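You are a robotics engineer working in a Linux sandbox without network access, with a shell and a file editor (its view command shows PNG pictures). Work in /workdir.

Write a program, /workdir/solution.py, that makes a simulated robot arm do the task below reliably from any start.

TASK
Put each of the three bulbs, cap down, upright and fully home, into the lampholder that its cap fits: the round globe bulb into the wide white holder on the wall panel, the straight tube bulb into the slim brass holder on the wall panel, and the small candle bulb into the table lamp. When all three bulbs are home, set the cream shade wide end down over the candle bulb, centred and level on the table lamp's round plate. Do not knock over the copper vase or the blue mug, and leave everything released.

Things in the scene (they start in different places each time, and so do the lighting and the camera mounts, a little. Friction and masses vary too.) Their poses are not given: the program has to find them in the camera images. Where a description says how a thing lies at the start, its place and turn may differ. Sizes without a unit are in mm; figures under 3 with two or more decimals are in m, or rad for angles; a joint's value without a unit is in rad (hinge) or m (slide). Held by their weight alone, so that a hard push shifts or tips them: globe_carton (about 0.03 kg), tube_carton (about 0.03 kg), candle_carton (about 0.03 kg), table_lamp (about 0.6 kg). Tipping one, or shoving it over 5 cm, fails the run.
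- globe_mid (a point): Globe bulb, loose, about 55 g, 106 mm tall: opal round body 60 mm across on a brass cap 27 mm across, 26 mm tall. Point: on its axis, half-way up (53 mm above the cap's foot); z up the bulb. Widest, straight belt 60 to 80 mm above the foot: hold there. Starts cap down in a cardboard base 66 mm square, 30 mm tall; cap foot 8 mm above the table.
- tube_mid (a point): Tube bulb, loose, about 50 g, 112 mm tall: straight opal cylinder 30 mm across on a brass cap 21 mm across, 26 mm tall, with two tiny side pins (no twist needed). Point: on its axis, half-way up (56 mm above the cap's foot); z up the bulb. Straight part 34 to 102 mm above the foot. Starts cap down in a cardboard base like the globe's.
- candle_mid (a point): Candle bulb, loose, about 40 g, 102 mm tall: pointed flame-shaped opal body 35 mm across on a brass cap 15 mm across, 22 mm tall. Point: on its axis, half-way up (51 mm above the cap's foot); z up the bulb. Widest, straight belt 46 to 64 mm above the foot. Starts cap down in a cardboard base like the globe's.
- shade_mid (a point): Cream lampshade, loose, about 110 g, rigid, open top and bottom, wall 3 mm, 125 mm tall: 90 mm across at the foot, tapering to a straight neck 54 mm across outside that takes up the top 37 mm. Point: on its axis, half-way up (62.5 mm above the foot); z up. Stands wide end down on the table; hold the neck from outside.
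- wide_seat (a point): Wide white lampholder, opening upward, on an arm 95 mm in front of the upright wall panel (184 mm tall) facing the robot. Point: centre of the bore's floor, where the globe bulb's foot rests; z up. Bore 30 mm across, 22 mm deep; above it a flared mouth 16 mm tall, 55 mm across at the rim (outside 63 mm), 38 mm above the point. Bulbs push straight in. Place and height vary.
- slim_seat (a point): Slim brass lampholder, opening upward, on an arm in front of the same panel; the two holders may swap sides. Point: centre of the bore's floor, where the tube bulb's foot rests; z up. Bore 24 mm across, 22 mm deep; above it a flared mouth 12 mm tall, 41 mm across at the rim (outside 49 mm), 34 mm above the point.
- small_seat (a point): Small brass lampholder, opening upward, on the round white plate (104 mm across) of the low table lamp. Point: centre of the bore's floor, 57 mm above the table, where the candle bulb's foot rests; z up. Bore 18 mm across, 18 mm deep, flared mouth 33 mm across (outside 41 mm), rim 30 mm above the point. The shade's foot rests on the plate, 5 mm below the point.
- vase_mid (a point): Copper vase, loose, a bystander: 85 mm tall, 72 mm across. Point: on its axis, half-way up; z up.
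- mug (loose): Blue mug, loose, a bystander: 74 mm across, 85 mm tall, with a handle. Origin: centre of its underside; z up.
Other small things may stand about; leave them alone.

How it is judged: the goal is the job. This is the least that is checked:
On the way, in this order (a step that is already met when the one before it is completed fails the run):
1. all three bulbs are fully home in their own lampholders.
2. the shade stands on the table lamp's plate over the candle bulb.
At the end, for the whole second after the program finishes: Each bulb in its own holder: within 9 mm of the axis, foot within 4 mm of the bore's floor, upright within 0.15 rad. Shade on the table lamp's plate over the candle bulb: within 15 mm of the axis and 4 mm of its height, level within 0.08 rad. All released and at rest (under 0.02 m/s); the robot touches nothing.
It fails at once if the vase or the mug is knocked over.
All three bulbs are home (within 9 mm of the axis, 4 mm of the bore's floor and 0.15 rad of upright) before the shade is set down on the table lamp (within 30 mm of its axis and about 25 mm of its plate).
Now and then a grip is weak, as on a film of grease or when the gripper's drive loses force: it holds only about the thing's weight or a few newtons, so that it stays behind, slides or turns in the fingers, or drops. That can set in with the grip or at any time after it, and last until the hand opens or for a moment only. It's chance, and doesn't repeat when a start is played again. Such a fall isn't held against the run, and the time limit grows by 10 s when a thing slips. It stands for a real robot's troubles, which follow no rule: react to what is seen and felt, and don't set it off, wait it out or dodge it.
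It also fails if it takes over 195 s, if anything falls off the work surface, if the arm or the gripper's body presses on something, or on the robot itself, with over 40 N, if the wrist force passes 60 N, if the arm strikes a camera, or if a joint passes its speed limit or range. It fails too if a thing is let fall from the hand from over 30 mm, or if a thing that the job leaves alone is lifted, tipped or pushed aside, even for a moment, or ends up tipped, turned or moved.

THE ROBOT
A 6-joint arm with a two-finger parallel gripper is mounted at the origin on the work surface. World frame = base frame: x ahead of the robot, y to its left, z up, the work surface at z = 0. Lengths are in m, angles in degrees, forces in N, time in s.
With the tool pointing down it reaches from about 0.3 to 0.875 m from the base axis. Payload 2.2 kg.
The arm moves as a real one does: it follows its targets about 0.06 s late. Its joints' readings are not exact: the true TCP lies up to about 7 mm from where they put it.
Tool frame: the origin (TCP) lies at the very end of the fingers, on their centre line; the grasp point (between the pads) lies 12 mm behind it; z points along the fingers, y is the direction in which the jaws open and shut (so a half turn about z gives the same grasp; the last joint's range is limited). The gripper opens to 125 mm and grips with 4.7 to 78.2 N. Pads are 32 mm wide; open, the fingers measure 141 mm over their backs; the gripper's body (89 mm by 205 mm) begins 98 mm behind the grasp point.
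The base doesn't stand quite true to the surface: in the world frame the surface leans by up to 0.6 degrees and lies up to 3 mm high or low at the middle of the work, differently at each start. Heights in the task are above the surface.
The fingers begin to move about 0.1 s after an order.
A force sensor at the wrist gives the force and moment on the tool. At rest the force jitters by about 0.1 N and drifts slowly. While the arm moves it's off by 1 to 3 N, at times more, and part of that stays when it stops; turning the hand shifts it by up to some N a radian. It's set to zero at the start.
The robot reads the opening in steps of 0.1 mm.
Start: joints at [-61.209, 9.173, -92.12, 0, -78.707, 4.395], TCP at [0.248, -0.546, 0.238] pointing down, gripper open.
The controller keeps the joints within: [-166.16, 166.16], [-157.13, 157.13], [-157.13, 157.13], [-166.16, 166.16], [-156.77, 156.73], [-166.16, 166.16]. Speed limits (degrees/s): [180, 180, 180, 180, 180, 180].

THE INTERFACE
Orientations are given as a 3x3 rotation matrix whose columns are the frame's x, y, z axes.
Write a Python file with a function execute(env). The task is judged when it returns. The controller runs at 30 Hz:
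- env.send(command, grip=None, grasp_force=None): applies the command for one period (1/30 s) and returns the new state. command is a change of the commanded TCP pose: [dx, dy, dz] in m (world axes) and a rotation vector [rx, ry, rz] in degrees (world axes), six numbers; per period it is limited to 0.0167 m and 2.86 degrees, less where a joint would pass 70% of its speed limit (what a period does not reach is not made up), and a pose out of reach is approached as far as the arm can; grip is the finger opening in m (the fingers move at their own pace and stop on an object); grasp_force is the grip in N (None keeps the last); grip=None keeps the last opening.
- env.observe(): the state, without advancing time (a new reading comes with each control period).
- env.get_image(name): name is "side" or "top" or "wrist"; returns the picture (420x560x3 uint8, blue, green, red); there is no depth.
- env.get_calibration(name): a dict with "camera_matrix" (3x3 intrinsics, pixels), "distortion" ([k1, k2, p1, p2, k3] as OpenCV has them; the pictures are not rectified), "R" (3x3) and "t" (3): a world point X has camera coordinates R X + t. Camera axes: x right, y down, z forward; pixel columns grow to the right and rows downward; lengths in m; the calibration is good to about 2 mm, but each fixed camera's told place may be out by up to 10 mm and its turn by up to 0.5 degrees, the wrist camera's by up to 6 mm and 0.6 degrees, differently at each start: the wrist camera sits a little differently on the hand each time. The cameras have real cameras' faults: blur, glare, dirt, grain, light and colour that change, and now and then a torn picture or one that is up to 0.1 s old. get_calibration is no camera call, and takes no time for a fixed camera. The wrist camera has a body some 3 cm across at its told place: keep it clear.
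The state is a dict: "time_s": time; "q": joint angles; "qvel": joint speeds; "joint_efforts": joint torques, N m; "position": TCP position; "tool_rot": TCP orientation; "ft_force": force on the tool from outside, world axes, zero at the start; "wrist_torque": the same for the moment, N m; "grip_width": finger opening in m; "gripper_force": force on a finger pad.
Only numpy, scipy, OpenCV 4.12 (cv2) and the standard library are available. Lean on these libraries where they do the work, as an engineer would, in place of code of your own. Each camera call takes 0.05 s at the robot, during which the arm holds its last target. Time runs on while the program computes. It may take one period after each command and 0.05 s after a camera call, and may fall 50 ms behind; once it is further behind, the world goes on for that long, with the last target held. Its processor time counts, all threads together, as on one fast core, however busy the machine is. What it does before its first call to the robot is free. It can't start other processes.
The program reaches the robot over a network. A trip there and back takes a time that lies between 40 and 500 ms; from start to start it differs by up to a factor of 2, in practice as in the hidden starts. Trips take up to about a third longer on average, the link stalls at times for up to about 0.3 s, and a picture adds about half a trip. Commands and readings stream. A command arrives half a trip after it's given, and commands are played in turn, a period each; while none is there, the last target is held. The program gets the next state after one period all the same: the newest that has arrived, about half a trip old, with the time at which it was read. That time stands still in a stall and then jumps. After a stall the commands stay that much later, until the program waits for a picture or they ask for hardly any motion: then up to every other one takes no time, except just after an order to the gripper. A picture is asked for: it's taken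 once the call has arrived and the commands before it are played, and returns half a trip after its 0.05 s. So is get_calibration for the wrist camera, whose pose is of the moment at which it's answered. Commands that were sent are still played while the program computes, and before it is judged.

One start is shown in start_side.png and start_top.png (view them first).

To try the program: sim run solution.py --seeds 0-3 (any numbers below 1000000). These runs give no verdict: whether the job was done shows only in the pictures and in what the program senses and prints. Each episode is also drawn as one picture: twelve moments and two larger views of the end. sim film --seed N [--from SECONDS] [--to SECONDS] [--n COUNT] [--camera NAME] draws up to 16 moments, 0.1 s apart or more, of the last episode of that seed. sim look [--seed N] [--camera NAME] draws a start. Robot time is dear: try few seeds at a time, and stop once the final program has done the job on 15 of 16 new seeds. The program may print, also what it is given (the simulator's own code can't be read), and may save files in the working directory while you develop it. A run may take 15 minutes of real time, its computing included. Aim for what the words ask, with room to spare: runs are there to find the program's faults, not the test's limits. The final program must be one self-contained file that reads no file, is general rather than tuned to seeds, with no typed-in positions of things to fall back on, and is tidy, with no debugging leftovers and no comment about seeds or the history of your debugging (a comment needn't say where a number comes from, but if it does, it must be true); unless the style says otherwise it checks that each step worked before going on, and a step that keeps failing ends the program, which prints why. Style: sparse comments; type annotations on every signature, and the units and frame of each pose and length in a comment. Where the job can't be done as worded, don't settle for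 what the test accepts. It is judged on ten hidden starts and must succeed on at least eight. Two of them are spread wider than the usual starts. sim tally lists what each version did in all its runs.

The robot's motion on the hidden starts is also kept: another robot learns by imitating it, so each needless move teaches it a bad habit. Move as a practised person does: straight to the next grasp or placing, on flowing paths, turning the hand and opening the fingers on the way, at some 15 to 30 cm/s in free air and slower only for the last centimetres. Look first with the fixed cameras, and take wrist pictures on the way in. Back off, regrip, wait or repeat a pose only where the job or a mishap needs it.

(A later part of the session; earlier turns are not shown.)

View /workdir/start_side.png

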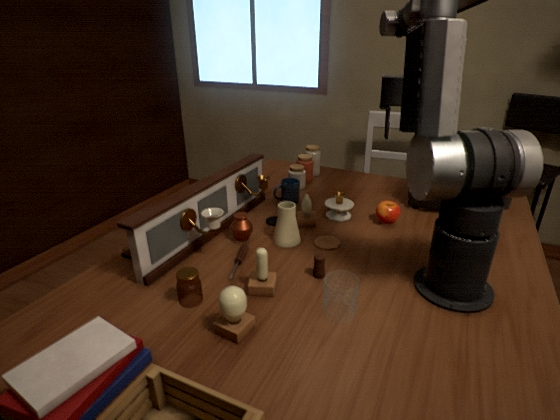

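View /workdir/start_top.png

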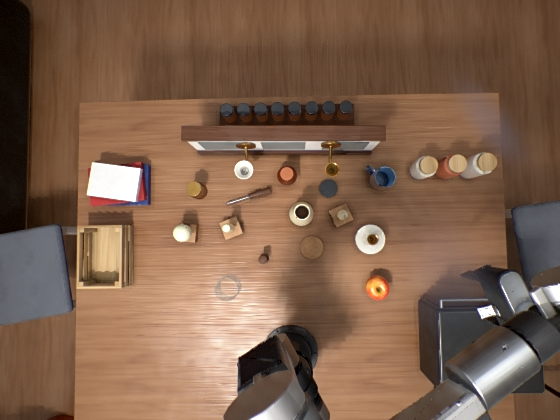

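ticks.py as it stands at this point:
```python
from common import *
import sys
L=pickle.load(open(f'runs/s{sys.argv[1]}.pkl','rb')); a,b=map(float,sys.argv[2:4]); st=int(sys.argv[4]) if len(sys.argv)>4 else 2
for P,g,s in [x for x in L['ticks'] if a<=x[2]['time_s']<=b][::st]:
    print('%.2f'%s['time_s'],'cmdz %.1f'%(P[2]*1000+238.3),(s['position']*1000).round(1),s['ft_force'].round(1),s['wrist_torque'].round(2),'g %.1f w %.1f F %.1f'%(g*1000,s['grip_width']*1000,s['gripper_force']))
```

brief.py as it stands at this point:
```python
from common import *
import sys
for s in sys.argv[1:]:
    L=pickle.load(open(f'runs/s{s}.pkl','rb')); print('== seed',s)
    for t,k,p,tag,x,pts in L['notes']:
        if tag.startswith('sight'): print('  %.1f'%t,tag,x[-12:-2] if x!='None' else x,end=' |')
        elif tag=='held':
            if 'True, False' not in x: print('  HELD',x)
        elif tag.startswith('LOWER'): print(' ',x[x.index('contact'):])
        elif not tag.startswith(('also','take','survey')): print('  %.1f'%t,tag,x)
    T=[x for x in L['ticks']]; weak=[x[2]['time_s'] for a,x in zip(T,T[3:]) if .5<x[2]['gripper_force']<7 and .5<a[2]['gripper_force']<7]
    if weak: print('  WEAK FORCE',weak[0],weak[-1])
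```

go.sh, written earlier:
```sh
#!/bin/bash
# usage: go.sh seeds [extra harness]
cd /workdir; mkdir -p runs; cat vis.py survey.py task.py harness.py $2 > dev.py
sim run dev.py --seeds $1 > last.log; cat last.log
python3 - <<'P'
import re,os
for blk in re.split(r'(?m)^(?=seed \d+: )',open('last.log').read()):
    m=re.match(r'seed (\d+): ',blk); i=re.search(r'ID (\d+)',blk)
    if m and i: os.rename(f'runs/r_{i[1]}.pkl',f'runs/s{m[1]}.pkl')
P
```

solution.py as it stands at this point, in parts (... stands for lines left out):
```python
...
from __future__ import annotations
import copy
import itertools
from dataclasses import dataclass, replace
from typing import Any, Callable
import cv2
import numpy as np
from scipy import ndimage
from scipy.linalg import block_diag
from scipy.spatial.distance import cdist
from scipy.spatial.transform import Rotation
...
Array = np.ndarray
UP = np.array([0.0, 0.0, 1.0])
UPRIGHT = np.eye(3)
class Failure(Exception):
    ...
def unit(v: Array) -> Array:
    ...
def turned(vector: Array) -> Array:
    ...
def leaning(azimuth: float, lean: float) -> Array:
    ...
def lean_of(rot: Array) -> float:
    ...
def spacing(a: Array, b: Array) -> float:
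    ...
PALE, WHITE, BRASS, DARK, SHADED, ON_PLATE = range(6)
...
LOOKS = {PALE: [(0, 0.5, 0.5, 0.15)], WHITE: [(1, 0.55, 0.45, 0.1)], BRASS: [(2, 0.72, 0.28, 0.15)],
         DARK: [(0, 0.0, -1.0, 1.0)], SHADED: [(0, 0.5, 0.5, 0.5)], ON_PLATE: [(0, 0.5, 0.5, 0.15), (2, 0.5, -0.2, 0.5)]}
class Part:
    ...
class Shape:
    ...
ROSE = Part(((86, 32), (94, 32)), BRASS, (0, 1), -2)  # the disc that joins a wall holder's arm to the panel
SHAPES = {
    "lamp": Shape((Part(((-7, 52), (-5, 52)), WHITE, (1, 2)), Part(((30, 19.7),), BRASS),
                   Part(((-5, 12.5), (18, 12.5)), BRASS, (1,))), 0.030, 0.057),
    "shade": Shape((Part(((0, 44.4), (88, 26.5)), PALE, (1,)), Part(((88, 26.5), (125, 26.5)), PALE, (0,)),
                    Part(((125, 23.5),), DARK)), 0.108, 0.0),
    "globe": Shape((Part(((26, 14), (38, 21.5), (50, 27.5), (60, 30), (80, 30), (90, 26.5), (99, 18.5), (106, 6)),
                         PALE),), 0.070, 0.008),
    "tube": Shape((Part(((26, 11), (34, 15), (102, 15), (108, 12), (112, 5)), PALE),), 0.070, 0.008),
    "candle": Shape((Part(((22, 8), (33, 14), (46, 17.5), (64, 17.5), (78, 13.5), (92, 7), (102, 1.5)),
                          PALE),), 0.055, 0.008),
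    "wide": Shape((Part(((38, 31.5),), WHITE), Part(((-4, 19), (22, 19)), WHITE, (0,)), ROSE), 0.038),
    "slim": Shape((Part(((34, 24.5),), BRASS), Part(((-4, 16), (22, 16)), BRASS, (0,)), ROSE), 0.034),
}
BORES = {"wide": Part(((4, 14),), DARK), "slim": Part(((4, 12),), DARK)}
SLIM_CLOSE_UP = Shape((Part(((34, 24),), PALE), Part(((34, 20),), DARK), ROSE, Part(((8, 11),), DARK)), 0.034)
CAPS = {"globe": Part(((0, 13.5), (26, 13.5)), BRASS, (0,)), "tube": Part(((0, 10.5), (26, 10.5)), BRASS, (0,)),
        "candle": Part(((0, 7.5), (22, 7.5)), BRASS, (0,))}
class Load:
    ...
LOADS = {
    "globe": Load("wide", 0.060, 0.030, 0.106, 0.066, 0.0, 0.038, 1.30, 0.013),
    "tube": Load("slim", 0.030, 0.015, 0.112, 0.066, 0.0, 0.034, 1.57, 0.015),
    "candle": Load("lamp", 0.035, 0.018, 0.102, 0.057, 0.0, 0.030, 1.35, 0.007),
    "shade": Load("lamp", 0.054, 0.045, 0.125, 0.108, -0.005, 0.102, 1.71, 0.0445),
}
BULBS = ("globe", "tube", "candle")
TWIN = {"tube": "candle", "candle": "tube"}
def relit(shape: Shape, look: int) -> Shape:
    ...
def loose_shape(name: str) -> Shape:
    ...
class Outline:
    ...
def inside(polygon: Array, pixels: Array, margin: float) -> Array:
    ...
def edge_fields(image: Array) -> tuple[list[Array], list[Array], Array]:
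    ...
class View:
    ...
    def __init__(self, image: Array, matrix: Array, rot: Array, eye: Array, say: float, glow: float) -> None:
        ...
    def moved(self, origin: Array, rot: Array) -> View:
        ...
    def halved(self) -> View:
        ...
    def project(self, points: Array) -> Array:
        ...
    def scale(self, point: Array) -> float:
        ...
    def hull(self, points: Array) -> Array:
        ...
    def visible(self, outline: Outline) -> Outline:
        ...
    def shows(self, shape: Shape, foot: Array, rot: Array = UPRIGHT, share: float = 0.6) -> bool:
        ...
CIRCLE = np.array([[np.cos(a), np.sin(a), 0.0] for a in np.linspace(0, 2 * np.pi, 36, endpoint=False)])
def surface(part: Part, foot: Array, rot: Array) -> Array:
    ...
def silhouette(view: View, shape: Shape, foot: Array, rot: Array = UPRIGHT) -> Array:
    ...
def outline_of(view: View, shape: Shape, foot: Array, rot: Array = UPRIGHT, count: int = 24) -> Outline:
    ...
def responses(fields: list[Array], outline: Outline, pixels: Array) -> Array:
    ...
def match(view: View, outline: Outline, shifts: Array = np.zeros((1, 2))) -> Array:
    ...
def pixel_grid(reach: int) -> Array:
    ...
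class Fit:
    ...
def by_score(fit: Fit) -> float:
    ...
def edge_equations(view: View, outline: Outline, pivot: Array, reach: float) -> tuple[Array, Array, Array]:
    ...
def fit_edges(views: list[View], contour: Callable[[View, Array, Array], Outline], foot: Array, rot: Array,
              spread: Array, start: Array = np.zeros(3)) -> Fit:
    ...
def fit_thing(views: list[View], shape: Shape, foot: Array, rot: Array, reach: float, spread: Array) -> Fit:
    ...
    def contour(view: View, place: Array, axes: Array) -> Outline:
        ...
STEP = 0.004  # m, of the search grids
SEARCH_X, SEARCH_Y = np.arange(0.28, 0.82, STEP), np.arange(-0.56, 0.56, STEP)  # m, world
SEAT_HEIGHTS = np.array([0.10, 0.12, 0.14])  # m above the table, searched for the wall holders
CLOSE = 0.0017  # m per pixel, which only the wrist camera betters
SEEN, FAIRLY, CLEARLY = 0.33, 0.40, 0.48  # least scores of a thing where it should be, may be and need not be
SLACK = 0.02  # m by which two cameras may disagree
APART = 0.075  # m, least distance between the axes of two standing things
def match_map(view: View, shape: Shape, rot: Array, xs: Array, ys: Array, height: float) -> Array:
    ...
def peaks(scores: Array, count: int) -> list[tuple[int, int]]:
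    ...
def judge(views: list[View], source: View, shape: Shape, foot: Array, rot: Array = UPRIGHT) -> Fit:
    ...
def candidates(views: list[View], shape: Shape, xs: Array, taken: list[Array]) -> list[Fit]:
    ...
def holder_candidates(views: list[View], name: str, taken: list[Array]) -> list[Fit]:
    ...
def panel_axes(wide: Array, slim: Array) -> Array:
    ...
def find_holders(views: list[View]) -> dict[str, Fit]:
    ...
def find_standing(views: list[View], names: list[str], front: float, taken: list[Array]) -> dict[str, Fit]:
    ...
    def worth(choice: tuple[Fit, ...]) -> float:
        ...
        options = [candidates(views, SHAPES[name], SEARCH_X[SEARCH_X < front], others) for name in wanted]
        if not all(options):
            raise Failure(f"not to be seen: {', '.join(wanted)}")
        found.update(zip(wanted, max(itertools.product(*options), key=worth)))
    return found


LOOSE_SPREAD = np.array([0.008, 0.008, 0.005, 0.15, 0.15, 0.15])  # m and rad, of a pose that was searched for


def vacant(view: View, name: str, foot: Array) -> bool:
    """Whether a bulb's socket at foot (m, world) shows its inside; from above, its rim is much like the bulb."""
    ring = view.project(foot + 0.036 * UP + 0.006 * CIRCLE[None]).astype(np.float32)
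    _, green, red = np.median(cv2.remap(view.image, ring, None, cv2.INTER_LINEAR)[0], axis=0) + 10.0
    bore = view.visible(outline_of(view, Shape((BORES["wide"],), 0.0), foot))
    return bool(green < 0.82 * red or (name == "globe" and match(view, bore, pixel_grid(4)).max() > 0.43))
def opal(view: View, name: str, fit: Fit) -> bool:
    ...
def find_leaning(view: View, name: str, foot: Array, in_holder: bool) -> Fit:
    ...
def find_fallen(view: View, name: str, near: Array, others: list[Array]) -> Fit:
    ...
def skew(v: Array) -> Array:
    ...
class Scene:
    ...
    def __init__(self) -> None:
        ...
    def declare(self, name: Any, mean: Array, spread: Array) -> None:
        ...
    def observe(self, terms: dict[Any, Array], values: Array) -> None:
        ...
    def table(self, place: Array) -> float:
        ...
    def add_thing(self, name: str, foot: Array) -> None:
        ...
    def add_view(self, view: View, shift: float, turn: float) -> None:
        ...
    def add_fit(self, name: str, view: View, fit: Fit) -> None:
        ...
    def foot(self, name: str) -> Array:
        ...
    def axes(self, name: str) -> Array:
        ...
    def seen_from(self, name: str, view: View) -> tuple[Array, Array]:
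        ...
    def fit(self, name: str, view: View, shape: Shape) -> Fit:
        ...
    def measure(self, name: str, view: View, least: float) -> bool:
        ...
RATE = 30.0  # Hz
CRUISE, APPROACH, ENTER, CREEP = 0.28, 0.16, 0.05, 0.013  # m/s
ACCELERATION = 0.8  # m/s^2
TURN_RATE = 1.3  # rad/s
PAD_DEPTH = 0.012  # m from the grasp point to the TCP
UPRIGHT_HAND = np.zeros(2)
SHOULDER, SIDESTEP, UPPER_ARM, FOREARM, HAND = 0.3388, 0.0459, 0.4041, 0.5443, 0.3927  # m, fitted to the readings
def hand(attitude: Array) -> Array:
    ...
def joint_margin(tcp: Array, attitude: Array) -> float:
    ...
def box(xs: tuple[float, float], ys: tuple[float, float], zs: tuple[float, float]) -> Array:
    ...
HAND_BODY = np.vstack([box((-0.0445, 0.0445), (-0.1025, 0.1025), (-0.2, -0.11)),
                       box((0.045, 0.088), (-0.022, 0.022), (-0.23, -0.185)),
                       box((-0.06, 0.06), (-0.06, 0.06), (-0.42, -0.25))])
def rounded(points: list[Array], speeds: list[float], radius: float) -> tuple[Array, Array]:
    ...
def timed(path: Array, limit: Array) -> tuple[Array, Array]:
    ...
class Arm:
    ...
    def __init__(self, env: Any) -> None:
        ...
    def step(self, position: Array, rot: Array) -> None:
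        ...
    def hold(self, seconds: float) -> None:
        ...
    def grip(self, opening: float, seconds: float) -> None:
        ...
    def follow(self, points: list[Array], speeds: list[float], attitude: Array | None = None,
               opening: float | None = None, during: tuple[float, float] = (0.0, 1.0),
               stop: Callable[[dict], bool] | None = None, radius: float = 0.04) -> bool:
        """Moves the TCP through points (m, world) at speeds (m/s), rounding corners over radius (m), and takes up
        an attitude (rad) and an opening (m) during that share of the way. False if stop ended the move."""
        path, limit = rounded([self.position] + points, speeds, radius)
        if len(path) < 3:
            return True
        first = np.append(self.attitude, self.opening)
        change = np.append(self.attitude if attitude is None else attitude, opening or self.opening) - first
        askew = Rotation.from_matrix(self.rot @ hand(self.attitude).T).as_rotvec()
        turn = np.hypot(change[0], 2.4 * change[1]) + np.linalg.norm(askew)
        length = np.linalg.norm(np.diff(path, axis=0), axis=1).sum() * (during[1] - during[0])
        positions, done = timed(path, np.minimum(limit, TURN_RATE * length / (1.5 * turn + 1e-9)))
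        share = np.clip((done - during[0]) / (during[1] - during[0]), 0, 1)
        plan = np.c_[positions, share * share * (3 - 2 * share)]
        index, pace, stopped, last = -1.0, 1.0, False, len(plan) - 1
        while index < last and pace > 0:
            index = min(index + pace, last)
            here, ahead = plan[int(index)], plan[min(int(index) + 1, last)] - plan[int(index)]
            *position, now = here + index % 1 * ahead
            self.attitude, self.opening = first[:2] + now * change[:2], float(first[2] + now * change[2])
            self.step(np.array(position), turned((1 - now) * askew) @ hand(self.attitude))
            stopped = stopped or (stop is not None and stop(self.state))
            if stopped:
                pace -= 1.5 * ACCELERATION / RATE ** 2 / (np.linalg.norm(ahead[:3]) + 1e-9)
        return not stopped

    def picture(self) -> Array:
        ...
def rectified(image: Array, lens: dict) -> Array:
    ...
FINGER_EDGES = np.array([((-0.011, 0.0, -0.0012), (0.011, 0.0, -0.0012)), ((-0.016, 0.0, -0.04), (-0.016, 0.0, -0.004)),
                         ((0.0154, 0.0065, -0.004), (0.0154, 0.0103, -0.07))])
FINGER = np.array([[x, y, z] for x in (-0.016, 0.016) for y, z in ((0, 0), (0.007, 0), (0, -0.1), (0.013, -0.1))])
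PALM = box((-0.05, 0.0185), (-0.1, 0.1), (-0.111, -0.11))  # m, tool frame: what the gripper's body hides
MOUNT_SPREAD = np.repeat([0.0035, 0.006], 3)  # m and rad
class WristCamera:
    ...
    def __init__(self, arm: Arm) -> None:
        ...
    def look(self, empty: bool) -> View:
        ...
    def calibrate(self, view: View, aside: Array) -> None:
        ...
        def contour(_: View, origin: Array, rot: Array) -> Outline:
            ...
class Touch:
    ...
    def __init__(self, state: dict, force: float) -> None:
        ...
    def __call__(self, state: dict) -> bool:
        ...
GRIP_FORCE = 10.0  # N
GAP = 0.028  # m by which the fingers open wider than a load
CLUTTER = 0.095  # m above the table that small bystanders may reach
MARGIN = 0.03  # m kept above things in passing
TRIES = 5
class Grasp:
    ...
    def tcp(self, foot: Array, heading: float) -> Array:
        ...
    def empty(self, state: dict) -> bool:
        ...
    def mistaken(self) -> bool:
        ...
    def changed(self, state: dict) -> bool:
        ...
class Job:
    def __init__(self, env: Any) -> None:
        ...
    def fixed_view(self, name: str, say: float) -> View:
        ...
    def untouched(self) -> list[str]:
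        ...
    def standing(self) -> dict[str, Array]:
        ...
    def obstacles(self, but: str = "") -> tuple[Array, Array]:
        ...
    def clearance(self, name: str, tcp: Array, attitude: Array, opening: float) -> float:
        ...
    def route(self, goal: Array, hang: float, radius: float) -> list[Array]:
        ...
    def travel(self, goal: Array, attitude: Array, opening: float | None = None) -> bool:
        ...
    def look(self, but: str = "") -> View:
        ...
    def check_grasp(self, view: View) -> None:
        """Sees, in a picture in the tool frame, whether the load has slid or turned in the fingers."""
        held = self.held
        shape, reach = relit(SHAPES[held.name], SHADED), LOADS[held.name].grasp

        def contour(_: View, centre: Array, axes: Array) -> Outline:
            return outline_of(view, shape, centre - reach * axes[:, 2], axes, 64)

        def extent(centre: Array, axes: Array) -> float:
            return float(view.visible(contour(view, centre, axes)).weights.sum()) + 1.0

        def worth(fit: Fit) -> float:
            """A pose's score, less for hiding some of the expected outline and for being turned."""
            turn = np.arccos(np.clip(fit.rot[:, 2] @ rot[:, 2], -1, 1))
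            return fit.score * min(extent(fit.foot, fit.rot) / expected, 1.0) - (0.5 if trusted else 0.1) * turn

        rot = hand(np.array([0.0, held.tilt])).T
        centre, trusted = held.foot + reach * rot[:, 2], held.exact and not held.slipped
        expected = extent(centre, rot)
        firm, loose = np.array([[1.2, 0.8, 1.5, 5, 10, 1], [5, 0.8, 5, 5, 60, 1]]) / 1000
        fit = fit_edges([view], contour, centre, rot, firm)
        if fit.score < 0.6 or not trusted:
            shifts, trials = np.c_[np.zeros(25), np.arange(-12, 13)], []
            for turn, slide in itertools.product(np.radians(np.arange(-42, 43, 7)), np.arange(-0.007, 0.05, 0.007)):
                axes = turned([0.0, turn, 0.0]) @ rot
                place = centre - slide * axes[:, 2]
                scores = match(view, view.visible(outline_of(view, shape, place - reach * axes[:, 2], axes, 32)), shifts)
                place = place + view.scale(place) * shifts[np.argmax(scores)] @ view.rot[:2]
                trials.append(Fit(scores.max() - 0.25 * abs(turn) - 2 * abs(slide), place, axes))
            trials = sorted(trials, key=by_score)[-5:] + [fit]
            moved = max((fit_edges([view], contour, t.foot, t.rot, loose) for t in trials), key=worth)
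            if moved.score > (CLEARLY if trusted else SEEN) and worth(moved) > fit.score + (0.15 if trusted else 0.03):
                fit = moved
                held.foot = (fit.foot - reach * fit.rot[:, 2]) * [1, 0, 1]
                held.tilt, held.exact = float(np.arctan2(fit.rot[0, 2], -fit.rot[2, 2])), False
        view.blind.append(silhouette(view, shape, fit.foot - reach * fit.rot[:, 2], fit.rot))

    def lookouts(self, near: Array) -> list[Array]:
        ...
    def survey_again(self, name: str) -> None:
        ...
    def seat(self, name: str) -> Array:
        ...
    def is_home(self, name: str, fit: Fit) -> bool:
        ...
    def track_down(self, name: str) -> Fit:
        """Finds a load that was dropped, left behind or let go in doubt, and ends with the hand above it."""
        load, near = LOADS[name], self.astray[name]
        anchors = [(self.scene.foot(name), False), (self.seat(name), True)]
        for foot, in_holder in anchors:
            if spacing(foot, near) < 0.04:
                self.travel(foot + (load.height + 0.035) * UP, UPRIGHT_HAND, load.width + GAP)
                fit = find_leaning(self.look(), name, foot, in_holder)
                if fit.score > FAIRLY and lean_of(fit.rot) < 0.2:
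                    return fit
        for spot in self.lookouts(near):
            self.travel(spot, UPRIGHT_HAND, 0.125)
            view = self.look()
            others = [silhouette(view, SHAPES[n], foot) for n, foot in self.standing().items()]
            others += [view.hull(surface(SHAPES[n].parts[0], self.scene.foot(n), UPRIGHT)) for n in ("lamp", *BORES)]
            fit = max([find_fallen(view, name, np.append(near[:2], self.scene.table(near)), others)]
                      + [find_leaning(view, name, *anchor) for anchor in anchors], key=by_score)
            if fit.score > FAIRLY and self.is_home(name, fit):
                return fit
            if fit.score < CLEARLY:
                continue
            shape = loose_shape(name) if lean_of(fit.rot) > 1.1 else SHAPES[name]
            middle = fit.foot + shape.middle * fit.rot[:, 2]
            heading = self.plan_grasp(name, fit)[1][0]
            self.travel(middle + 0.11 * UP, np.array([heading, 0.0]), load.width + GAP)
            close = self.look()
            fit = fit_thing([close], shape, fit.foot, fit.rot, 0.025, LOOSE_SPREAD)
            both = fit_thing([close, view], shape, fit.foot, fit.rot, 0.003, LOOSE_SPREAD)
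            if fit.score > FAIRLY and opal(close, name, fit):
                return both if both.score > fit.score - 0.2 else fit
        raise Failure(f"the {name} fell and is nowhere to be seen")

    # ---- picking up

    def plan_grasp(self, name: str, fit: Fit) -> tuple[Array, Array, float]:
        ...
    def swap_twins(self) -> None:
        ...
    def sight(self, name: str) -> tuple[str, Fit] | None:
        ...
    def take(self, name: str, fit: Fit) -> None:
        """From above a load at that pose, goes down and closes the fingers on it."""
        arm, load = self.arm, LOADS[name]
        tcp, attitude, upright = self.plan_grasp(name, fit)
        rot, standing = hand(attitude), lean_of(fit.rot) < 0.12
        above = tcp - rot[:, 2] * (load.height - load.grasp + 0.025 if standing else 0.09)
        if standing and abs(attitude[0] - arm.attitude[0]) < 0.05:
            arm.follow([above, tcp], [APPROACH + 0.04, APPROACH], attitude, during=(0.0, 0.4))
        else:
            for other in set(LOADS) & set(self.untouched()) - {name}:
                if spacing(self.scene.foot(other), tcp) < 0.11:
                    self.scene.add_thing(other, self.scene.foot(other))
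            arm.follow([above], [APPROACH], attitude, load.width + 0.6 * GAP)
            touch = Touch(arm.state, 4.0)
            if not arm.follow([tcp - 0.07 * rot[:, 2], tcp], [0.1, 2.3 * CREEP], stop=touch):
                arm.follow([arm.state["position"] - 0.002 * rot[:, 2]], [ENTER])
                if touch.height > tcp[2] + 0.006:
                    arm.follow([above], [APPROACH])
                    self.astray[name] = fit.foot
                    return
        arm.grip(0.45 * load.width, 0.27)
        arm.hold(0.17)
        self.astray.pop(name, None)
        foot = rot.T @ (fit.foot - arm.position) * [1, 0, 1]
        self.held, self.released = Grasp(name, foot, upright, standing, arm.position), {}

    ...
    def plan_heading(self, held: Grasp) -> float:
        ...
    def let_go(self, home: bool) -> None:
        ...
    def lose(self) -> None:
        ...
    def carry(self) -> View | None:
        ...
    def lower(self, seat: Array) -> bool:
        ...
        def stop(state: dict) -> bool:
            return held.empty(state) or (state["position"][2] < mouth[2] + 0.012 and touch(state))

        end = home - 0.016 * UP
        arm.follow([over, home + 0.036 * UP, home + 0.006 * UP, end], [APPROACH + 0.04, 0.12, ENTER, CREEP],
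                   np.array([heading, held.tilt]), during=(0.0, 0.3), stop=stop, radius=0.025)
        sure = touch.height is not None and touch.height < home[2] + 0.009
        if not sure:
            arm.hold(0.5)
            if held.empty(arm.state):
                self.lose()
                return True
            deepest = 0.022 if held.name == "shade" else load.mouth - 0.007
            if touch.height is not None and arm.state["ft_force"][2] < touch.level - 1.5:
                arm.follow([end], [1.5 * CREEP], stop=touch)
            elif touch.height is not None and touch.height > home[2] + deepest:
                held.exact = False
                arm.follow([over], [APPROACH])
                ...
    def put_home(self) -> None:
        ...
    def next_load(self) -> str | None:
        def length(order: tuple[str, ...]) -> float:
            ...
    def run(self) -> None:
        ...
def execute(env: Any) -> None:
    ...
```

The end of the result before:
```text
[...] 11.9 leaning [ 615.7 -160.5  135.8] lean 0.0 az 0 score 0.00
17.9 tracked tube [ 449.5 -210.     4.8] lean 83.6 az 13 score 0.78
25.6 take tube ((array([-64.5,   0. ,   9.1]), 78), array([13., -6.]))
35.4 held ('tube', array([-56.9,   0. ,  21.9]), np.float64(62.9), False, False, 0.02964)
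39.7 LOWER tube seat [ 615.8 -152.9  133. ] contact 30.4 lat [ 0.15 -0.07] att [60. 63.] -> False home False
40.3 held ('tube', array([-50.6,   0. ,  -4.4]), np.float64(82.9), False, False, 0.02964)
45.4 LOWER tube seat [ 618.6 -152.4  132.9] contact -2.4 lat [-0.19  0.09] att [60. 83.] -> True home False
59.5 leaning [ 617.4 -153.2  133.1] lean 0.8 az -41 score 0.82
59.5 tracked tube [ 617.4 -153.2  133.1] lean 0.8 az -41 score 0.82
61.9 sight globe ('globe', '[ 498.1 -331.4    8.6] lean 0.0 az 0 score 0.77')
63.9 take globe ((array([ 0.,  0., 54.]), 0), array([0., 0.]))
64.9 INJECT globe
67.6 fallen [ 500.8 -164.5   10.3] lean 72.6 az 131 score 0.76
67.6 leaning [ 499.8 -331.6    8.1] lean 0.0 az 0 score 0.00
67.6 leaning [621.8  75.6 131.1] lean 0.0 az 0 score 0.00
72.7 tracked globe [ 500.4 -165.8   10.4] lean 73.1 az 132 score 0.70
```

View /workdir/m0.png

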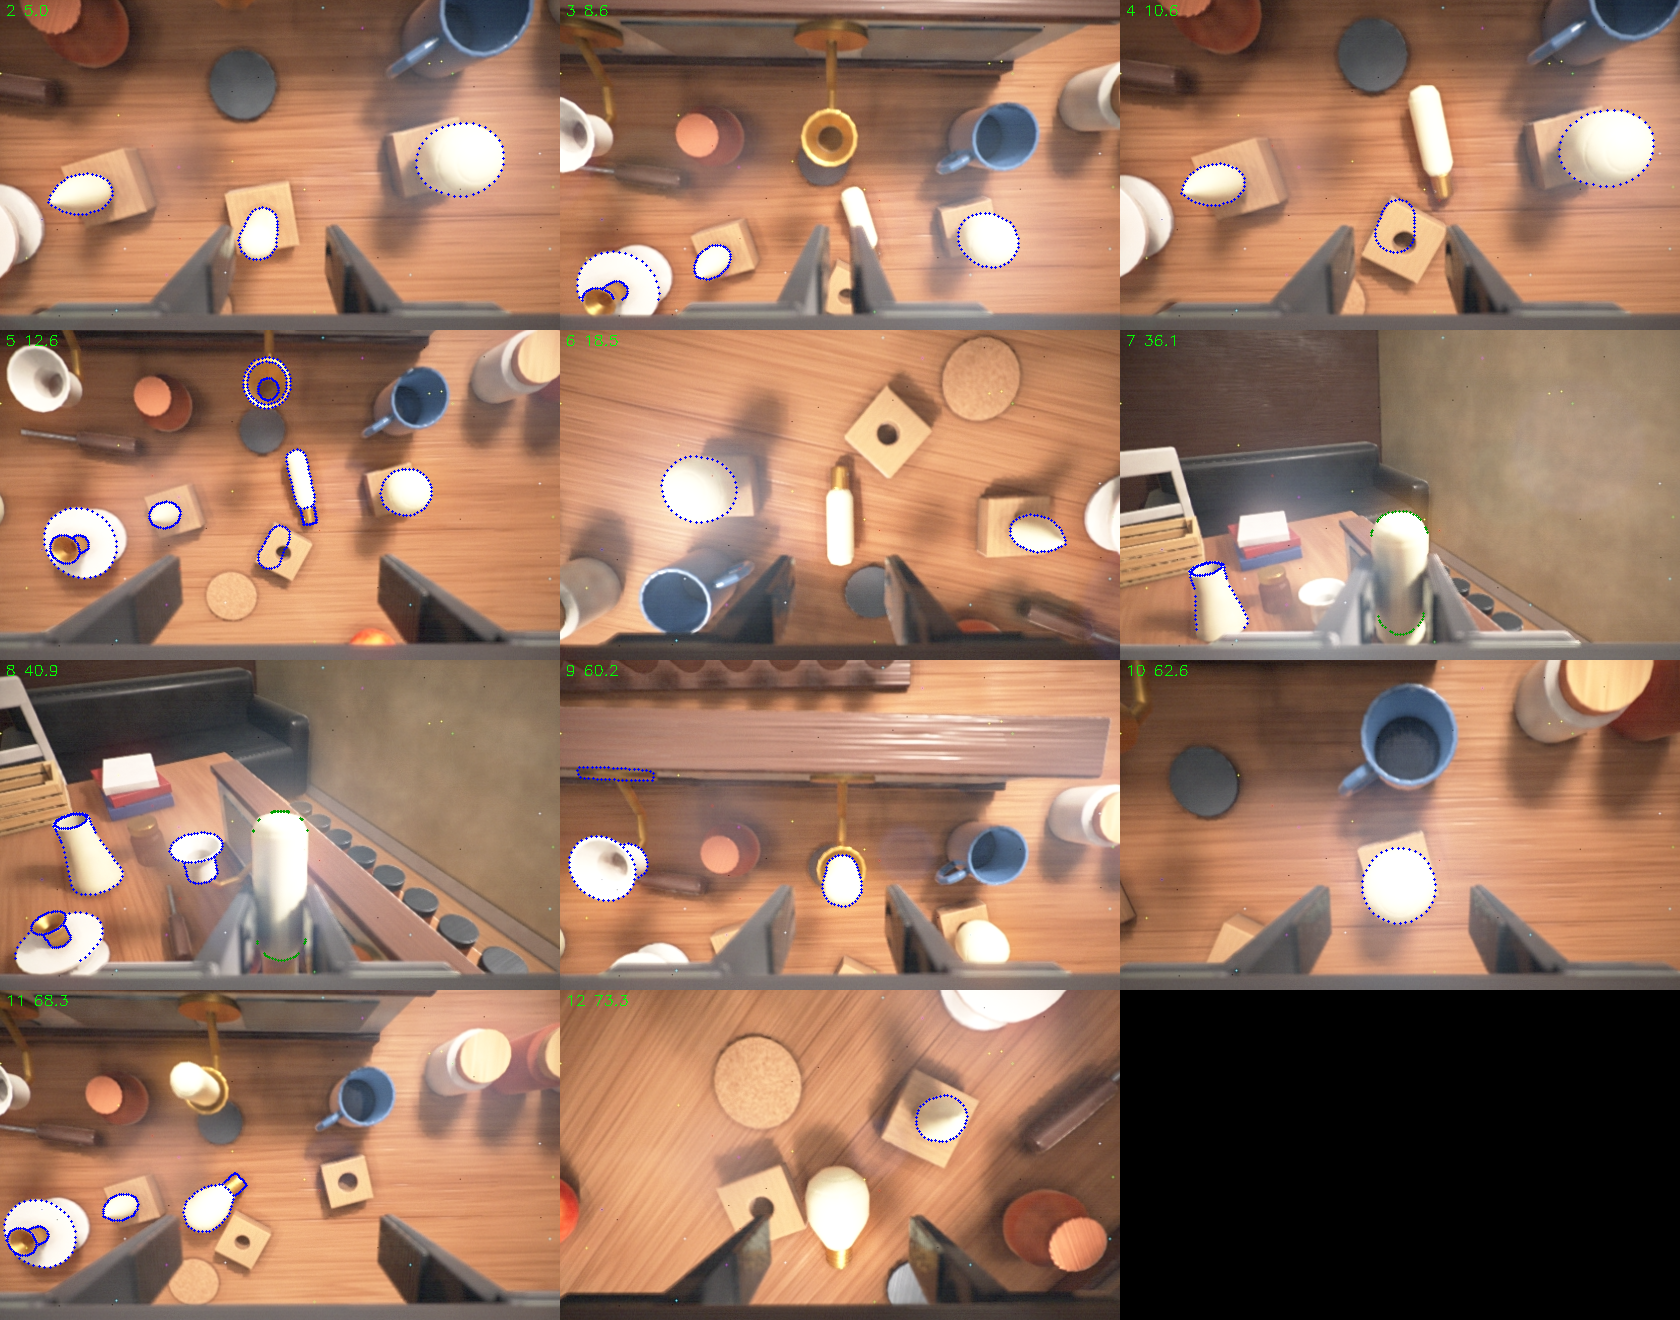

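```bash
cd /workdir && cp runs/s42.pkl old/d42.pkl; python3 ticks.py 42 73.5 78 2; python3 ticks.py 42 44 60 12
```

```text
73.51 cmdz 140.5 [ 457.5 -113.5  141.4] [-0.2 -0.1 -0.3] [ 0.04  0.05 -0.  ] g 88.0 w 88.0 F 0.0
73.58 cmdz 137.8 [ 457.3 -113.5  141.2] [-0.3  0.1 -0.6] [0.06 0.05 0.  ] g 87.7 w 88.0 F 0.0
73.66 cmdz 131.8 [ 457.4 -113.5  141.2] [-0.2 -0.  -0.3] [ 0.05  0.05 -0.  ] g 86.0 w 88.0 F 0.0
73.72 cmdz 123.9 [ 457.3 -113.5  141.1] [-0.2  0.  -0.4] [ 0.03  0.06 -0.01] g 82.3 w 88.0 F 0.0
73.78 cmdz 116.0 [ 457.3 -113.5  141. ] [-0.3 -0.1 -0.4] [0.05 0.06 0.01] g 78.7 w 88.0 F 0.0
73.85 cmdz 110.2 [ 457.3 -113.5  141.1] [-0.2  0.1 -0.3] [0.05 0.05 0.01] g 77.1 w 88.0 F 0.0
73.92 cmdz 107.5 [ 457.2 -113.5  141. ] [-0.2 -0.1 -0.5] [0.06 0.05 0.01] g 76.8 w 88.0 F 0.0
73.99 cmdz 107.0 [ 457.4 -113.6  140.9] [-1.   0.2  0. ] [0.07 0.12 0.  ] g 76.8 w 88.0 F 0.0
74.06 cmdz 106.4 [ 459.6 -114.9  139.8] [ 0.3 -0.1  1.7] [ 0.03 -0.02  0.  ] g 76.8 w 88.0 F 0.0
74.10 cmdz 103.6 [ 460.5 -116.4  136.8] [ 1.3 -1.6  1.6] [-0.07 -0.13 -0.01] g 76.8 w 87.8 F 0.0
74.17 cmdz 98.2 [ 458.5 -116.8  128.3] [ 0.5 -1.  -0.4] [ 0.    0.04 -0.01] g 76.8 w 86.7 F 0.0
74.23 cmdz 92.0 [ 455.1 -115.5  119.2] [-0.6  0.3 -0.8] [ 0.16  0.15 -0.02] g 76.8 w 83.9 F 0.0
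74.33 cmdz 87.6 [ 451.2 -113.4  109.7] [-1.1  1.1 -1.8] [0.29 0.28 0.  ] g 76.8 w 79.2 F 0.0
74.39 cmdz 85.1 [ 451.1 -113.6  106.9] [-0.5  0.3 -1.8] [ 0.22  0.21 -0.  ] g 76.8 w 77.6 F 0.0
74.45 cmdz 83.1 [ 453.  -114.2  107.5] [ 0.1 -0.1  0.3] [ 0.1   0.11 -0.01] g 76.8 w 77.1 F 0.0
74.50 cmdz 81.1 [ 453.8 -114.3  107.6] [0.1 0.1 0.4] [0.18 0.1  0.02] g 76.8 w 76.9 F 0.0
74.58 cmdz 79.1 [ 454.2 -114.3  105.8] [-1.4 -0.3  0.1] [0.17 0.27 0.  ] g 76.8 w 76.9 F 0.0
74.63 cmdz 77.1 [ 456.6 -114.5  103.1] [ 0.6 -0.3  1.3] [0.15 0.07 0.02] g 76.8 w 76.9 F 0.0
74.67 cmdz 75.1 [ 457.2 -114.7   99.4] [0.8 0.1 0.9] [0.16 0.03 0.01] g 76.8 w 76.8 F 0.0
74.79 cmdz 73.2 [ 453.3 -114.7   87. ] [-1.   0.  -1.9] [ 0.17  0.28 -0.01] g 76.8 w 76.8 F 0.0
74.86 cmdz 71.2 [ 453.5 -115.1   84.3] [-0.2 -0.2 -0.9] [0.17 0.16 0.  ] g 76.8 w 76.8 F 0.0
74.92 cmdz 69.2 [ 454.7 -115.4   83.2] [-0.1 -0.  -0.1] [ 0.15  0.14 -0.01] g 76.8 w 76.8 F 0.0
74.98 cmdz 67.2 [ 455.4 -115.6   82.1] [-0.3 -0.3 -0.1] [ 0.16  0.13 -0.02] g 76.8 w 76.8 F 0.0
75.02 cmdz 65.2 [ 455.5 -115.7   81.2] [-0.1 -0.1 -0. ] [0.17 0.12 0.01] g 76.8 w 76.8 F 0.0
75.07 cmdz 63.2 [ 455.4 -115.8   79.7] [-0.2 -0.1 -0.3] [0.17 0.15 0.01] g 76.8 w 76.8 F 0.0
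75.16 cmdz 61.3 [ 455.3 -116.    76.7] [-0.3 -0.6 -0.3] [ 0.17  0.16 -0.  ] g 76.8 w 76.8 F 0.0
75.26 cmdz 59.3 [ 455.4 -116.2   73.7] [-0.5 -0.2 -0.3] [ 0.16  0.16 -0.01] g 76.8 w 76.8 F 0.0
75.33 cmdz 57.3 [ 455.5 -116.4   71.6] [-0.5 -0.1 -0.1] [0.17 0.16 0.01] g 76.8 w 76.8 F 0.0
75.39 cmdz 55.3 [ 455.6 -116.5   69.6] [-0.3 -0.4 -0.2] [0.18 0.14 0.  ] g 76.8 w 76.8 F 0.0
75.45 cmdz 53.3 [ 455.6 -116.7   67.9] [ 0.  -0.2 -0.4] [0.17 0.14 0.  ] g 76.8 w 76.8 F 0.0
75.53 cmdz 51.3 [ 455.8 -116.8   65.6] [ 0.  -0.3 -0.6] [0.17 0.17 0.  ] g 76.8 w 76.8 F 0.0
75.58 cmdz 49.3 [ 455.9 -117.    63.9] [-0.1 -0.5 -0.2] [0.17 0.14 0.01] g 76.8 w 76.8 F 0.0
75.65 cmdz 47.4 [ 456.  -117.1   61.9] [ 0.3 -0.2 -0.4] [ 0.17  0.15 -0.  ] g 76.8 w 76.8 F 0.0
75.71 cmdz 45.4 [ 456.1 -117.2   60.1] [-0.2 -0.1 -0.5] [0.17 0.17 0.  ] g 76.8 w 76.8 F 0.0
75.78 cmdz 43.4 [ 456.3 -117.4   57.9] [ 0.1 -0.4 -0.6] [ 0.15  0.16 -0.01] g 76.8 w 76.8 F 0.0
75.80 cmdz 41.4 [ 456.3 -117.4   57.4] [-0.1 -0.3 -0.6] [0.18 0.15 0.  ] g 76.8 w 76.8 F 0.0
75.92 cmdz 39.4 [ 456.5 -117.7   53.7] [-0.4 -0.1 -0.3] [0.17 0.15 0.  ] g 76.8 w 76.8 F 0.0
75.98 cmdz 37.4 [ 456.6 -117.8   51.9] [-0.4 -0.2 -0.3] [0.16 0.15 0.  ] g 76.8 w 76.8 F 0.0
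76.05 cmdz 35.5 [ 456.8 -118.    49.9] [-0.1  0.1 -0.4] [ 0.18  0.15 -0.01] g 76.8 w 76.8 F 0.0
76.10 cmdz 33.5 [ 456.8 -118.1   48.5] [-0.1 -0.1 -0.5] [0.16 0.13 0.  ] g 76.8 w 76.8 F 0.0
76.18 cmdz 31.5 [ 457.  -118.2   46.6] [-0.2  0.  -0.4] [ 0.17  0.16 -0.  ] g 76.8 w 76.8 F 0.0
76.25 cmdz 29.5 [ 457.4 -118.4   44.7] [-0.2 -0.2  0. ] [ 0.17  0.15 -0.01] g 76.8 w 76.8 F 0.0
76.31 cmdz 27.5 [ 457.3 -118.5   42.8] [-0.4 -0.4 -0.1] [ 0.17  0.16 -0.01] g 76.8 w 76.8 F 0.0
76.37 cmdz 25.5 [ 457.3 -118.6   41. ] [-0.1 -0.1 -0.1] [0.17 0.17 0.01] g 76.8 w 76.8 F 0.0
76.43 cmdz 23.6 [ 457.5 -118.8   39. ] [-0.3 -0.3 -0.2] [0.17 0.16 0.01] g 76.8 w 76.8 F 0.0
76.52 cmdz 21.6 [ 457.6 -118.9   36.5] [-0.4 -0.3 -0.1] [0.19 0.16 0.01] g 76.8 w 76.8 F 0.0
76.58 cmdz 19.6 [ 457.8 -119.1   34.8] [-0.4 -0.3 -0.1] [0.16 0.16 0.01] g 76.8 w 76.8 F 0.0
76.65 cmdz 18.1 [ 457.9 -119.2   32.6] [-0.3 -0.2 -0.4] [ 0.18  0.14 -0.01] g 76.8 w 76.8 F 0.0
76.72 cmdz 17.5 [ 458.  -119.4   30.6] [-0.2 -0.2  0. ] [0.16 0.14 0.01] g 76.8 w 76.8 F 0.0
76.79 cmdz 17.4 [ 458.2 -119.5   29.2] [-2.5  2.6 10.2] [ 0.45  1.02 -0.16] g 70.6 w 76.8 F 5.1
76.83 cmdz 17.4 [ 458.3 -119.6   28.9] [-3.7  4.4 17.9] [ 0.61  1.49 -0.24] g 58.1 w 76.8 F 9.1
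44.01 cmdz 183.2 [ 624.3 -143.8  194.4] [0.2 0.1 0.1] [-1.44  0.85 -0.03] g 13.5 w 29.6 F 10.0
44.40 cmdz 178.0 [ 624.  -143.5  186.1] [-0.   0.8 -0.1] [-1.46  0.87  0.02] g 13.5 w 29.6 F 10.0
44.80 cmdz 172.8 [ 623.9 -143.6  180.8] [-0.6 -0.1 -0. ] [-1.46  0.88  0.05] g 13.5 w 29.6 F 10.0
45.20 cmdz 174.2 [ 623.8 -143.6  180.1] [-3.7 -2.5 12.6] [ 1.16 -0.51  0.41] g 58.0 w 29.6 F 10.0
45.60 cmdz 176.7 [ 623.9 -143.3  179.6] [-5.  -3.4 19.9] [ 2.86 -1.39  0.56] g 58.0 w 29.6 F 11.2
46.01 cmdz 179.4 [ 624.8 -143.8  175.2] [0.4 0.7 0.3] [-1.34  0.8   0.01] g 58.0 w 57.9 F 0.0
46.39 cmdz 182.6 [ 624.1 -143.1  177.6] [-0.   0.8  0.4] [-1.36  0.81  0.02] g 58.0 w 58.0 F 0.0
46.81 cmdz 185.8 [ 624.  -143.1  181.3] [-0.1  0.9 -0.1] [-1.36  0.82  0.03] g 58.0 w 58.0 F 0.0
47.16 cmdz 189.0 [ 624.  -143.2  184.1] [-0.   0.8  0.1] [-1.35  0.83  0.03] g 58.0 w 58.0 F 0.0
47.60 cmdz 192.2 [ 623.9 -143.5  187.6] [-0.1  0.7 -0. ] [-1.37  0.82  0.02] g 58.0 w 58.0 F 0.0
47.94 cmdz 195.4 [ 623.9 -143.5  190.4] [ 0.2  0.7 -0.1] [-1.37  0.81  0.01] g 58.0 w 58.0 F 0.0
48.39 cmdz 198.6 [ 623.9 -143.5  194. ] [-0.2  0.7 -0.1] [-1.36  0.81  0.04] g 58.0 w 58.0 F 0.0
48.81 cmdz 201.8 [ 623.9 -143.5  197.3] [0.1 0.6 0. ] [-1.35  0.82  0.01] g 58.0 w 58.0 F 0.0
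49.18 cmdz 205.0 [ 623.9 -143.5  200.3] [-0.   0.7  0. ] [-1.36  0.83  0.04] g 58.0 w 58.0 F 0.0
49.61 cmdz 208.2 [ 623.9 -143.5  203.7] [0.  0.8 0.1] [-1.37  0.82  0.03] g 58.0 w 58.0 F 0.0
49.99 cmdz 211.4 [ 623.9 -143.5  206.8] [0.1 0.7 0. ] [-1.36  0.82  0.02] g 58.0 w 58.0 F 0.0
50.39 cmdz 214.6 [ 623.9 -143.5  210. ] [ 0.   0.9 -0. ] [-1.35  0.81  0.04] g 58.0 w 58.0 F 0.0
50.80 cmdz 217.8 [ 623.9 -143.5  213.3] [ 0.   0.7 -0.2] [-1.36  0.8   0.02] g 58.0 w 58.0 F 0.0
51.18 cmdz 221.0 [ 623.9 -143.5  216.3] [ 0.   0.6 -0.2] [-1.36  0.82  0.04] g 58.0 w 58.0 F 0.0
51.60 cmdz 224.2 [ 623.9 -143.5  219.7] [-0.   0.8  0.1] [-1.38  0.82  0.03] g 58.0 w 58.0 F 0.0
51.98 cmdz 227.4 [ 623.9 -143.4  222.7] [ 0.1  0.6 -0.1] [-1.36  0.83  0.01] g 58.0 w 58.0 F 0.0
52.41 cmdz 230.7 [ 623.9 -143.4  226.1] [-0.   0.5 -0.2] [-1.35  0.82  0.01] g 58.0 w 58.0 F 0.0
52.81 cmdz 233.9 [ 623.9 -143.5  229.3] [-0.1  0.6  0.1] [-1.35  0.83  0.03] g 58.0 w 58.0 F 0.0
53.17 cmdz 237.1 [ 623.9 -143.4  232.3] [-0.   0.6  0. ] [-1.35  0.83  0.02] g 58.0 w 58.0 F 0.0
53.61 cmdz 240.3 [ 623.9 -143.4  235.7] [ 0.   0.8 -0.2] [-1.35  0.81  0.02] g 58.0 w 58.0 F 0.0
53.98 cmdz 243.5 [ 623.9 -143.4  238.7] [-0.1  0.8  0. ] [-1.35  0.82  0.03] g 58.0 w 58.0 F 0.0
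54.39 cmdz 246.7 [ 623.9 -143.4  242. ] [ 0.   0.6 -0.1] [-1.35  0.82  0.02] g 58.0 w 58.0 F 0.0
54.80 cmdz 249.9 [ 623.9 -143.4  245.3] [-0.1  0.8  0. ] [-1.36  0.81  0.04] g 58.0 w 58.0 F 0.0
55.18 cmdz 253.1 [ 623.9 -143.4  248.3] [ 0.1  0.7 -0. ] [-1.34  0.83  0.03] g 58.0 w 58.0 F 0.0
55.61 cmdz 256.3 [ 623.9 -143.4  251.7] [0.  0.7 0.1] [-1.35  0.8   0.05] g 58.0 w 58.0 F 0.0
56.00 cmdz 259.5 [ 623.9 -143.3  255.3] [ 0.   0.9 -0.2] [-1.35  0.85  0.03] g 58.0 w 58.0 F 0.0
56.41 cmdz 262.7 [ 623.5 -144.5  258.6] [ 0.2  0.6 -0.1] [-1.27  0.92  0.01] g 58.0 w 58.0 F 0.0
56.78 cmdz 265.9 [ 623.1 -144.9  262.2] [-0.   0.6 -0.3] [-1.13  1.    0.02] g 58.0 w 58.0 F 0.0
57.18 cmdz 269.0 [ 622.6 -144.3  266.1] [-0.1  0.6 -0.1] [-0.92  1.04  0.04] g 58.0 w 58.0 F 0.0
57.53 cmdz 272.0 [ 622.1 -143.6  269.5] [ 0.3  0.3 -0.1] [-0.7   1.04  0.01] g 58.0 w 58.0 F 0.0
57.99 cmdz 274.5 [ 619.4 -142.3  270.7] [ 0.3  0.1 -0.2] [-0.38  0.87  0.01] g 58.0 w 58.0 F 0.0
58.34 cmdz 276.4 [ 619.1 -143.7  274.1] [-0.1  0.6 -0. ] [-0.17  0.72  0.04] g 58.0 w 58.0 F 0.0
58.79 cmdz 278.1 [ 617.6 -145.8  276. ] [ 0.2  0.8 -0.5] [-0.01  0.45  0.02] g 58.0 w 58.0 F 0.0
59.16 cmdz 279.8 [ 616.3 -147.9  277.2] [-0.1  0.6 -0.5] [0.03 0.22 0.01] g 58.0 w 58.0 F 0.0
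```

```bash
cd /workdir && export OMP_NUM_THREADS=1 OPENBLAS_NUM_THREADS=1; python3 - <<'P'
s=open('solution.py').read()
def rep(a,b):
    global s
    assert s.count(a)==1,(s.count(a),a); s=s.replace(a,b)
rep('''        length = np.linalg.norm(np.diff(path, axis=0), axis=1).sum() * (during[1] - during[0])
        positions, done = timed(path, np.minimum(limit, TURN_RATE * length / (1.5 * turn + 1e-9)))
''','''        run = np.append(0, np.cumsum(np.linalg.norm(np.diff(path, axis=0), axis=1)))
        begin, end = run[-1] * np.array(during)
        turning = np.where((run >= begin) & (run <= end), TURN_RATE * (end - begin) / (1.5 * turn + 1e-9), np.inf)
        positions, done = timed(path, np.minimum(limit, turning))
''')
rep('''            if not arm.follow([tcp - 0.07 * rot[:, 2], tcp], [0.1, 2.3 * CREEP], stop=touch):''',
'''            way = [tcp - 0.07 * rot[:, 2], tcp - 0.026 * rot[:, 2], tcp]
            if not arm.follow(way, [0.1, 2.3 * CREEP, CREEP], stop=touch, radius=0.004):''')
# in-hand trust
rep("held.foot + reach * rot[:, 2], held.exact and not held.slipped","held.foot + reach * rot[:, 2], not held.slipped")
rep('''                held.exact = False
                arm.follow([over]''','''                held.slipped = True
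                arm.follow([over]''')
# lying fits
rep('''LOOSE_SPREAD = np.array([0.008, 0.008, 0.005, 0.15, 0.15, 0.15])  # m and rad, of a pose that was searched for
''','''LOOSE_SPREAD = np.array([0.008, 0.008, 0.005, 0.15, 0.15, 0.15])  # m and rad, of a pose that was searched for
LYING_SPREAD = np.array([0.008, 0.008, 0.001, 0.015, 0.015, 0.15])  # m and rad, of one that lies on the table
''')
rep('''            fit = fit_thing([close], shape, fit.foot, fit.rot, 0.025, LOOSE_SPREAD)
            both = fit_thing([close, view], shape, fit.foot, fit.rot, 0.003, LOOSE_SPREAD)
            if fit.score > FAIRLY and opal(close, name, fit):
                return both if both.score > fit.score - 0.2 else fit
''','''            fit = fit_thing([close], shape, fit.foot, fit.rot, 0.025, LOOSE_SPREAD)
            if fit.score > FAIRLY and opal(close, name, fit):
                both = fit_thing([close, view], shape, fit.foot, fit.rot, 0.003, LOOSE_SPREAD)
                flat = fit_thing([close], shape, np.append(fit.foot[:2], self.scene.table(fit.foot) + load.rest),
                                 leaning(np.arctan2(fit.rot[1, 2], fit.rot[0, 2]), load.lean), 0.008, LYING_SPREAD)
                if lean_of(fit.rot) > 1.0 and flat.score > fit.score - 0.07:
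                    return flat
                return both if both.score > fit.score - 0.2 else fit
''')
open('solution.py','w').write(s)
P
./go.sh 43-48; python3 brief.py 43 44 45 46 47 48
```

```text
seed 43: ran (43.25 s, 2.44 s of it while the program computed)
  peaks (forces smoothed over 0.04 s; joint_speed as a share of its limit): {'wrist_N': 22.57, 'joint_speed': 0.2}
  printed:
    Done: three bulbs home, shade on the lamp.
    ID 16987442
seed 44: ran (45.55 s, 2.76 s of it while the program computed)
  peaks (forces smoothed over 0.04 s; joint_speed as a share of its limit): {'wrist_N': 20.59, 'joint_speed': 0.26}
  printed:
    Done: three bulbs home, shade on the lamp.
    ID 17381377
seed 45: ran (44.48 s, 2.57 s of it while the program computed)
  peaks (forces smoothed over 0.04 s; joint_speed as a share of its limit): {'wrist_N': 21.35, 'joint_speed': 0.28}
  printed:
    Done: three bulbs home, shade on the lamp.
    ID 17140744
seed 46: ran (43.2 s, 2.59 s of it while the program computed)
  peaks (forces smoothed over 0.04 s; joint_speed as a share of its limit): {'wrist_N': 19.36, 'joint_speed': 0.22}
  printed:
    Done: three bulbs home, shade on the lamp.
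    ID 17095417
seed 47: ran (42.43 s, 1.56 s of it while the program computed)
  peaks (forces smoothed over 0.04 s; joint_speed as a share of its limit): {'wrist_N': 22.7, 'joint_speed': 0.22}
  printed:
    Done: three bulbs home, shade on the lamp.
    ID 17435936
seed 48: ran (37.79 s, 1.5 s of it while the program computed)
  peaks (forces smoothed over 0.04 s; joint_speed as a share of its limit): {'wrist_N': 21.04, 'joint_speed': 0.26}
  printed:
    Done: three bulbs home, shade on the lamp.
    ID 16949903
seed 43 drawn, picture: /workdir/pics/film_63_43.png
seed 44 drawn, picture: /workdir/pics/film_63_44.png
seed 45 drawn, picture: /workdir/pics/film_63_45.png
seed 46 drawn, picture: /workdir/pics/film_63_46.png
seed 47 drawn, picture: /workdir/pics/film_63_47.png
seed 48 drawn, picture: /workdir/pics/film_63_48.png
6 run
== seed 43
  4.3 sight candle score 0.52 |  contact 0.7 lat [-0.01 -0.  ] att [0. 0.] -> True home True
  13.2 sight globe score 0.67 |  contact 1.3 lat [-0.4  -0.04] att [0. 0.] -> True home True
  22.0 sight tube score 0.42 |  contact 2.5 lat [0.02 0.  ] att [0. 0.] -> True home True
  32.2 sight shade score 0.78 |  contact -0.7 lat [0.02 0.  ] att [0. 0.] -> True home True
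== seed 44
  4.6 sight candle score 0.74 |  contact 4.1 lat [-0.   -0.06] att [0. 0.] -> True home True
  14.7 sight tube score 0.66 |  contact 1.8 lat [-0.01  0.01] att [0. 0.] -> True home True
  23.7 sight globe score 0.74 |  contact 1.5 lat [0.01 0.07] att [0. 0.] -> True home True
  33.5 sight shade score 0.84 |  contact -0.2 lat [-0. -0.] att [0. 0.] -> True home True
== seed 45
  4.6 sight candle score 0.55 |  contact 3.6 lat [-0.27 -0.24] att [0. 0.] -> True home True
  14.4 sight globe score 0.67 |  contact 0.8 lat [0.03 0.03] att [0. 0.] -> True home True
  24.3 sight tube score 0.63 |  contact 1.6 lat [-0.05  0.02] att [0. 0.] -> True home True
  33.9 sight shade score 0.74 |  contact 0.6 lat [-0.01 -0.  ] att [0. 0.] -> True home True
== seed 46
  4.7 sight tube score 0.39 |  contact -0.9 lat [-0.12  0.02] att [0. 0.] -> True home True
  14.2 sight globe score 0.60 |  contact 0.1 lat [0.02 0.01] att [0. 0.] -> True home True
  23.3 sight candle score 0.44 |  contact 3.4 lat [-0.   -0.02] att [0. 0.] -> True home True
  32.7 sight shade score 0.75 |  contact 0.3 lat [-0.01 -0.01] att [0. 0.] -> True home True
== seed 47
  4.0 sight globe score 0.68 |  contact 0.9 lat [-1.   -0.09] att [0. 0.] -> True home True
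  13.7 sight tube score 0.69 |  contact 1.3 lat [-0.04  0.  ] att [0. 0.] -> True home True
  23.4 sight candle score 0.50 |  contact 1.2 lat [-0.06 -0.27] att [0. 0.] -> True home True
  32.5 sight shade score 0.75 |  contact -0.5 lat [-0.02  0.  ] att [0. 0.] -> True home True
== seed 48
  3.7 sight globe score 0.73 |  contact 6.8 lat [-0.54 -0.16] att [0. 0.] -> True home True
  11.8 sight candle score 0.60 |  contact -0.0 lat [0.16 0.04] att [0. 0.] -> True home True
  20.1 sight tube score 0.58 |  contact -0.2 lat [-0.02 -0.02] att [0. 0.] -> True home True
  28.5 sight shade score 0.78 |  contact -1.9 lat [0.   0.02] att [0. 0.] -> True home True
```

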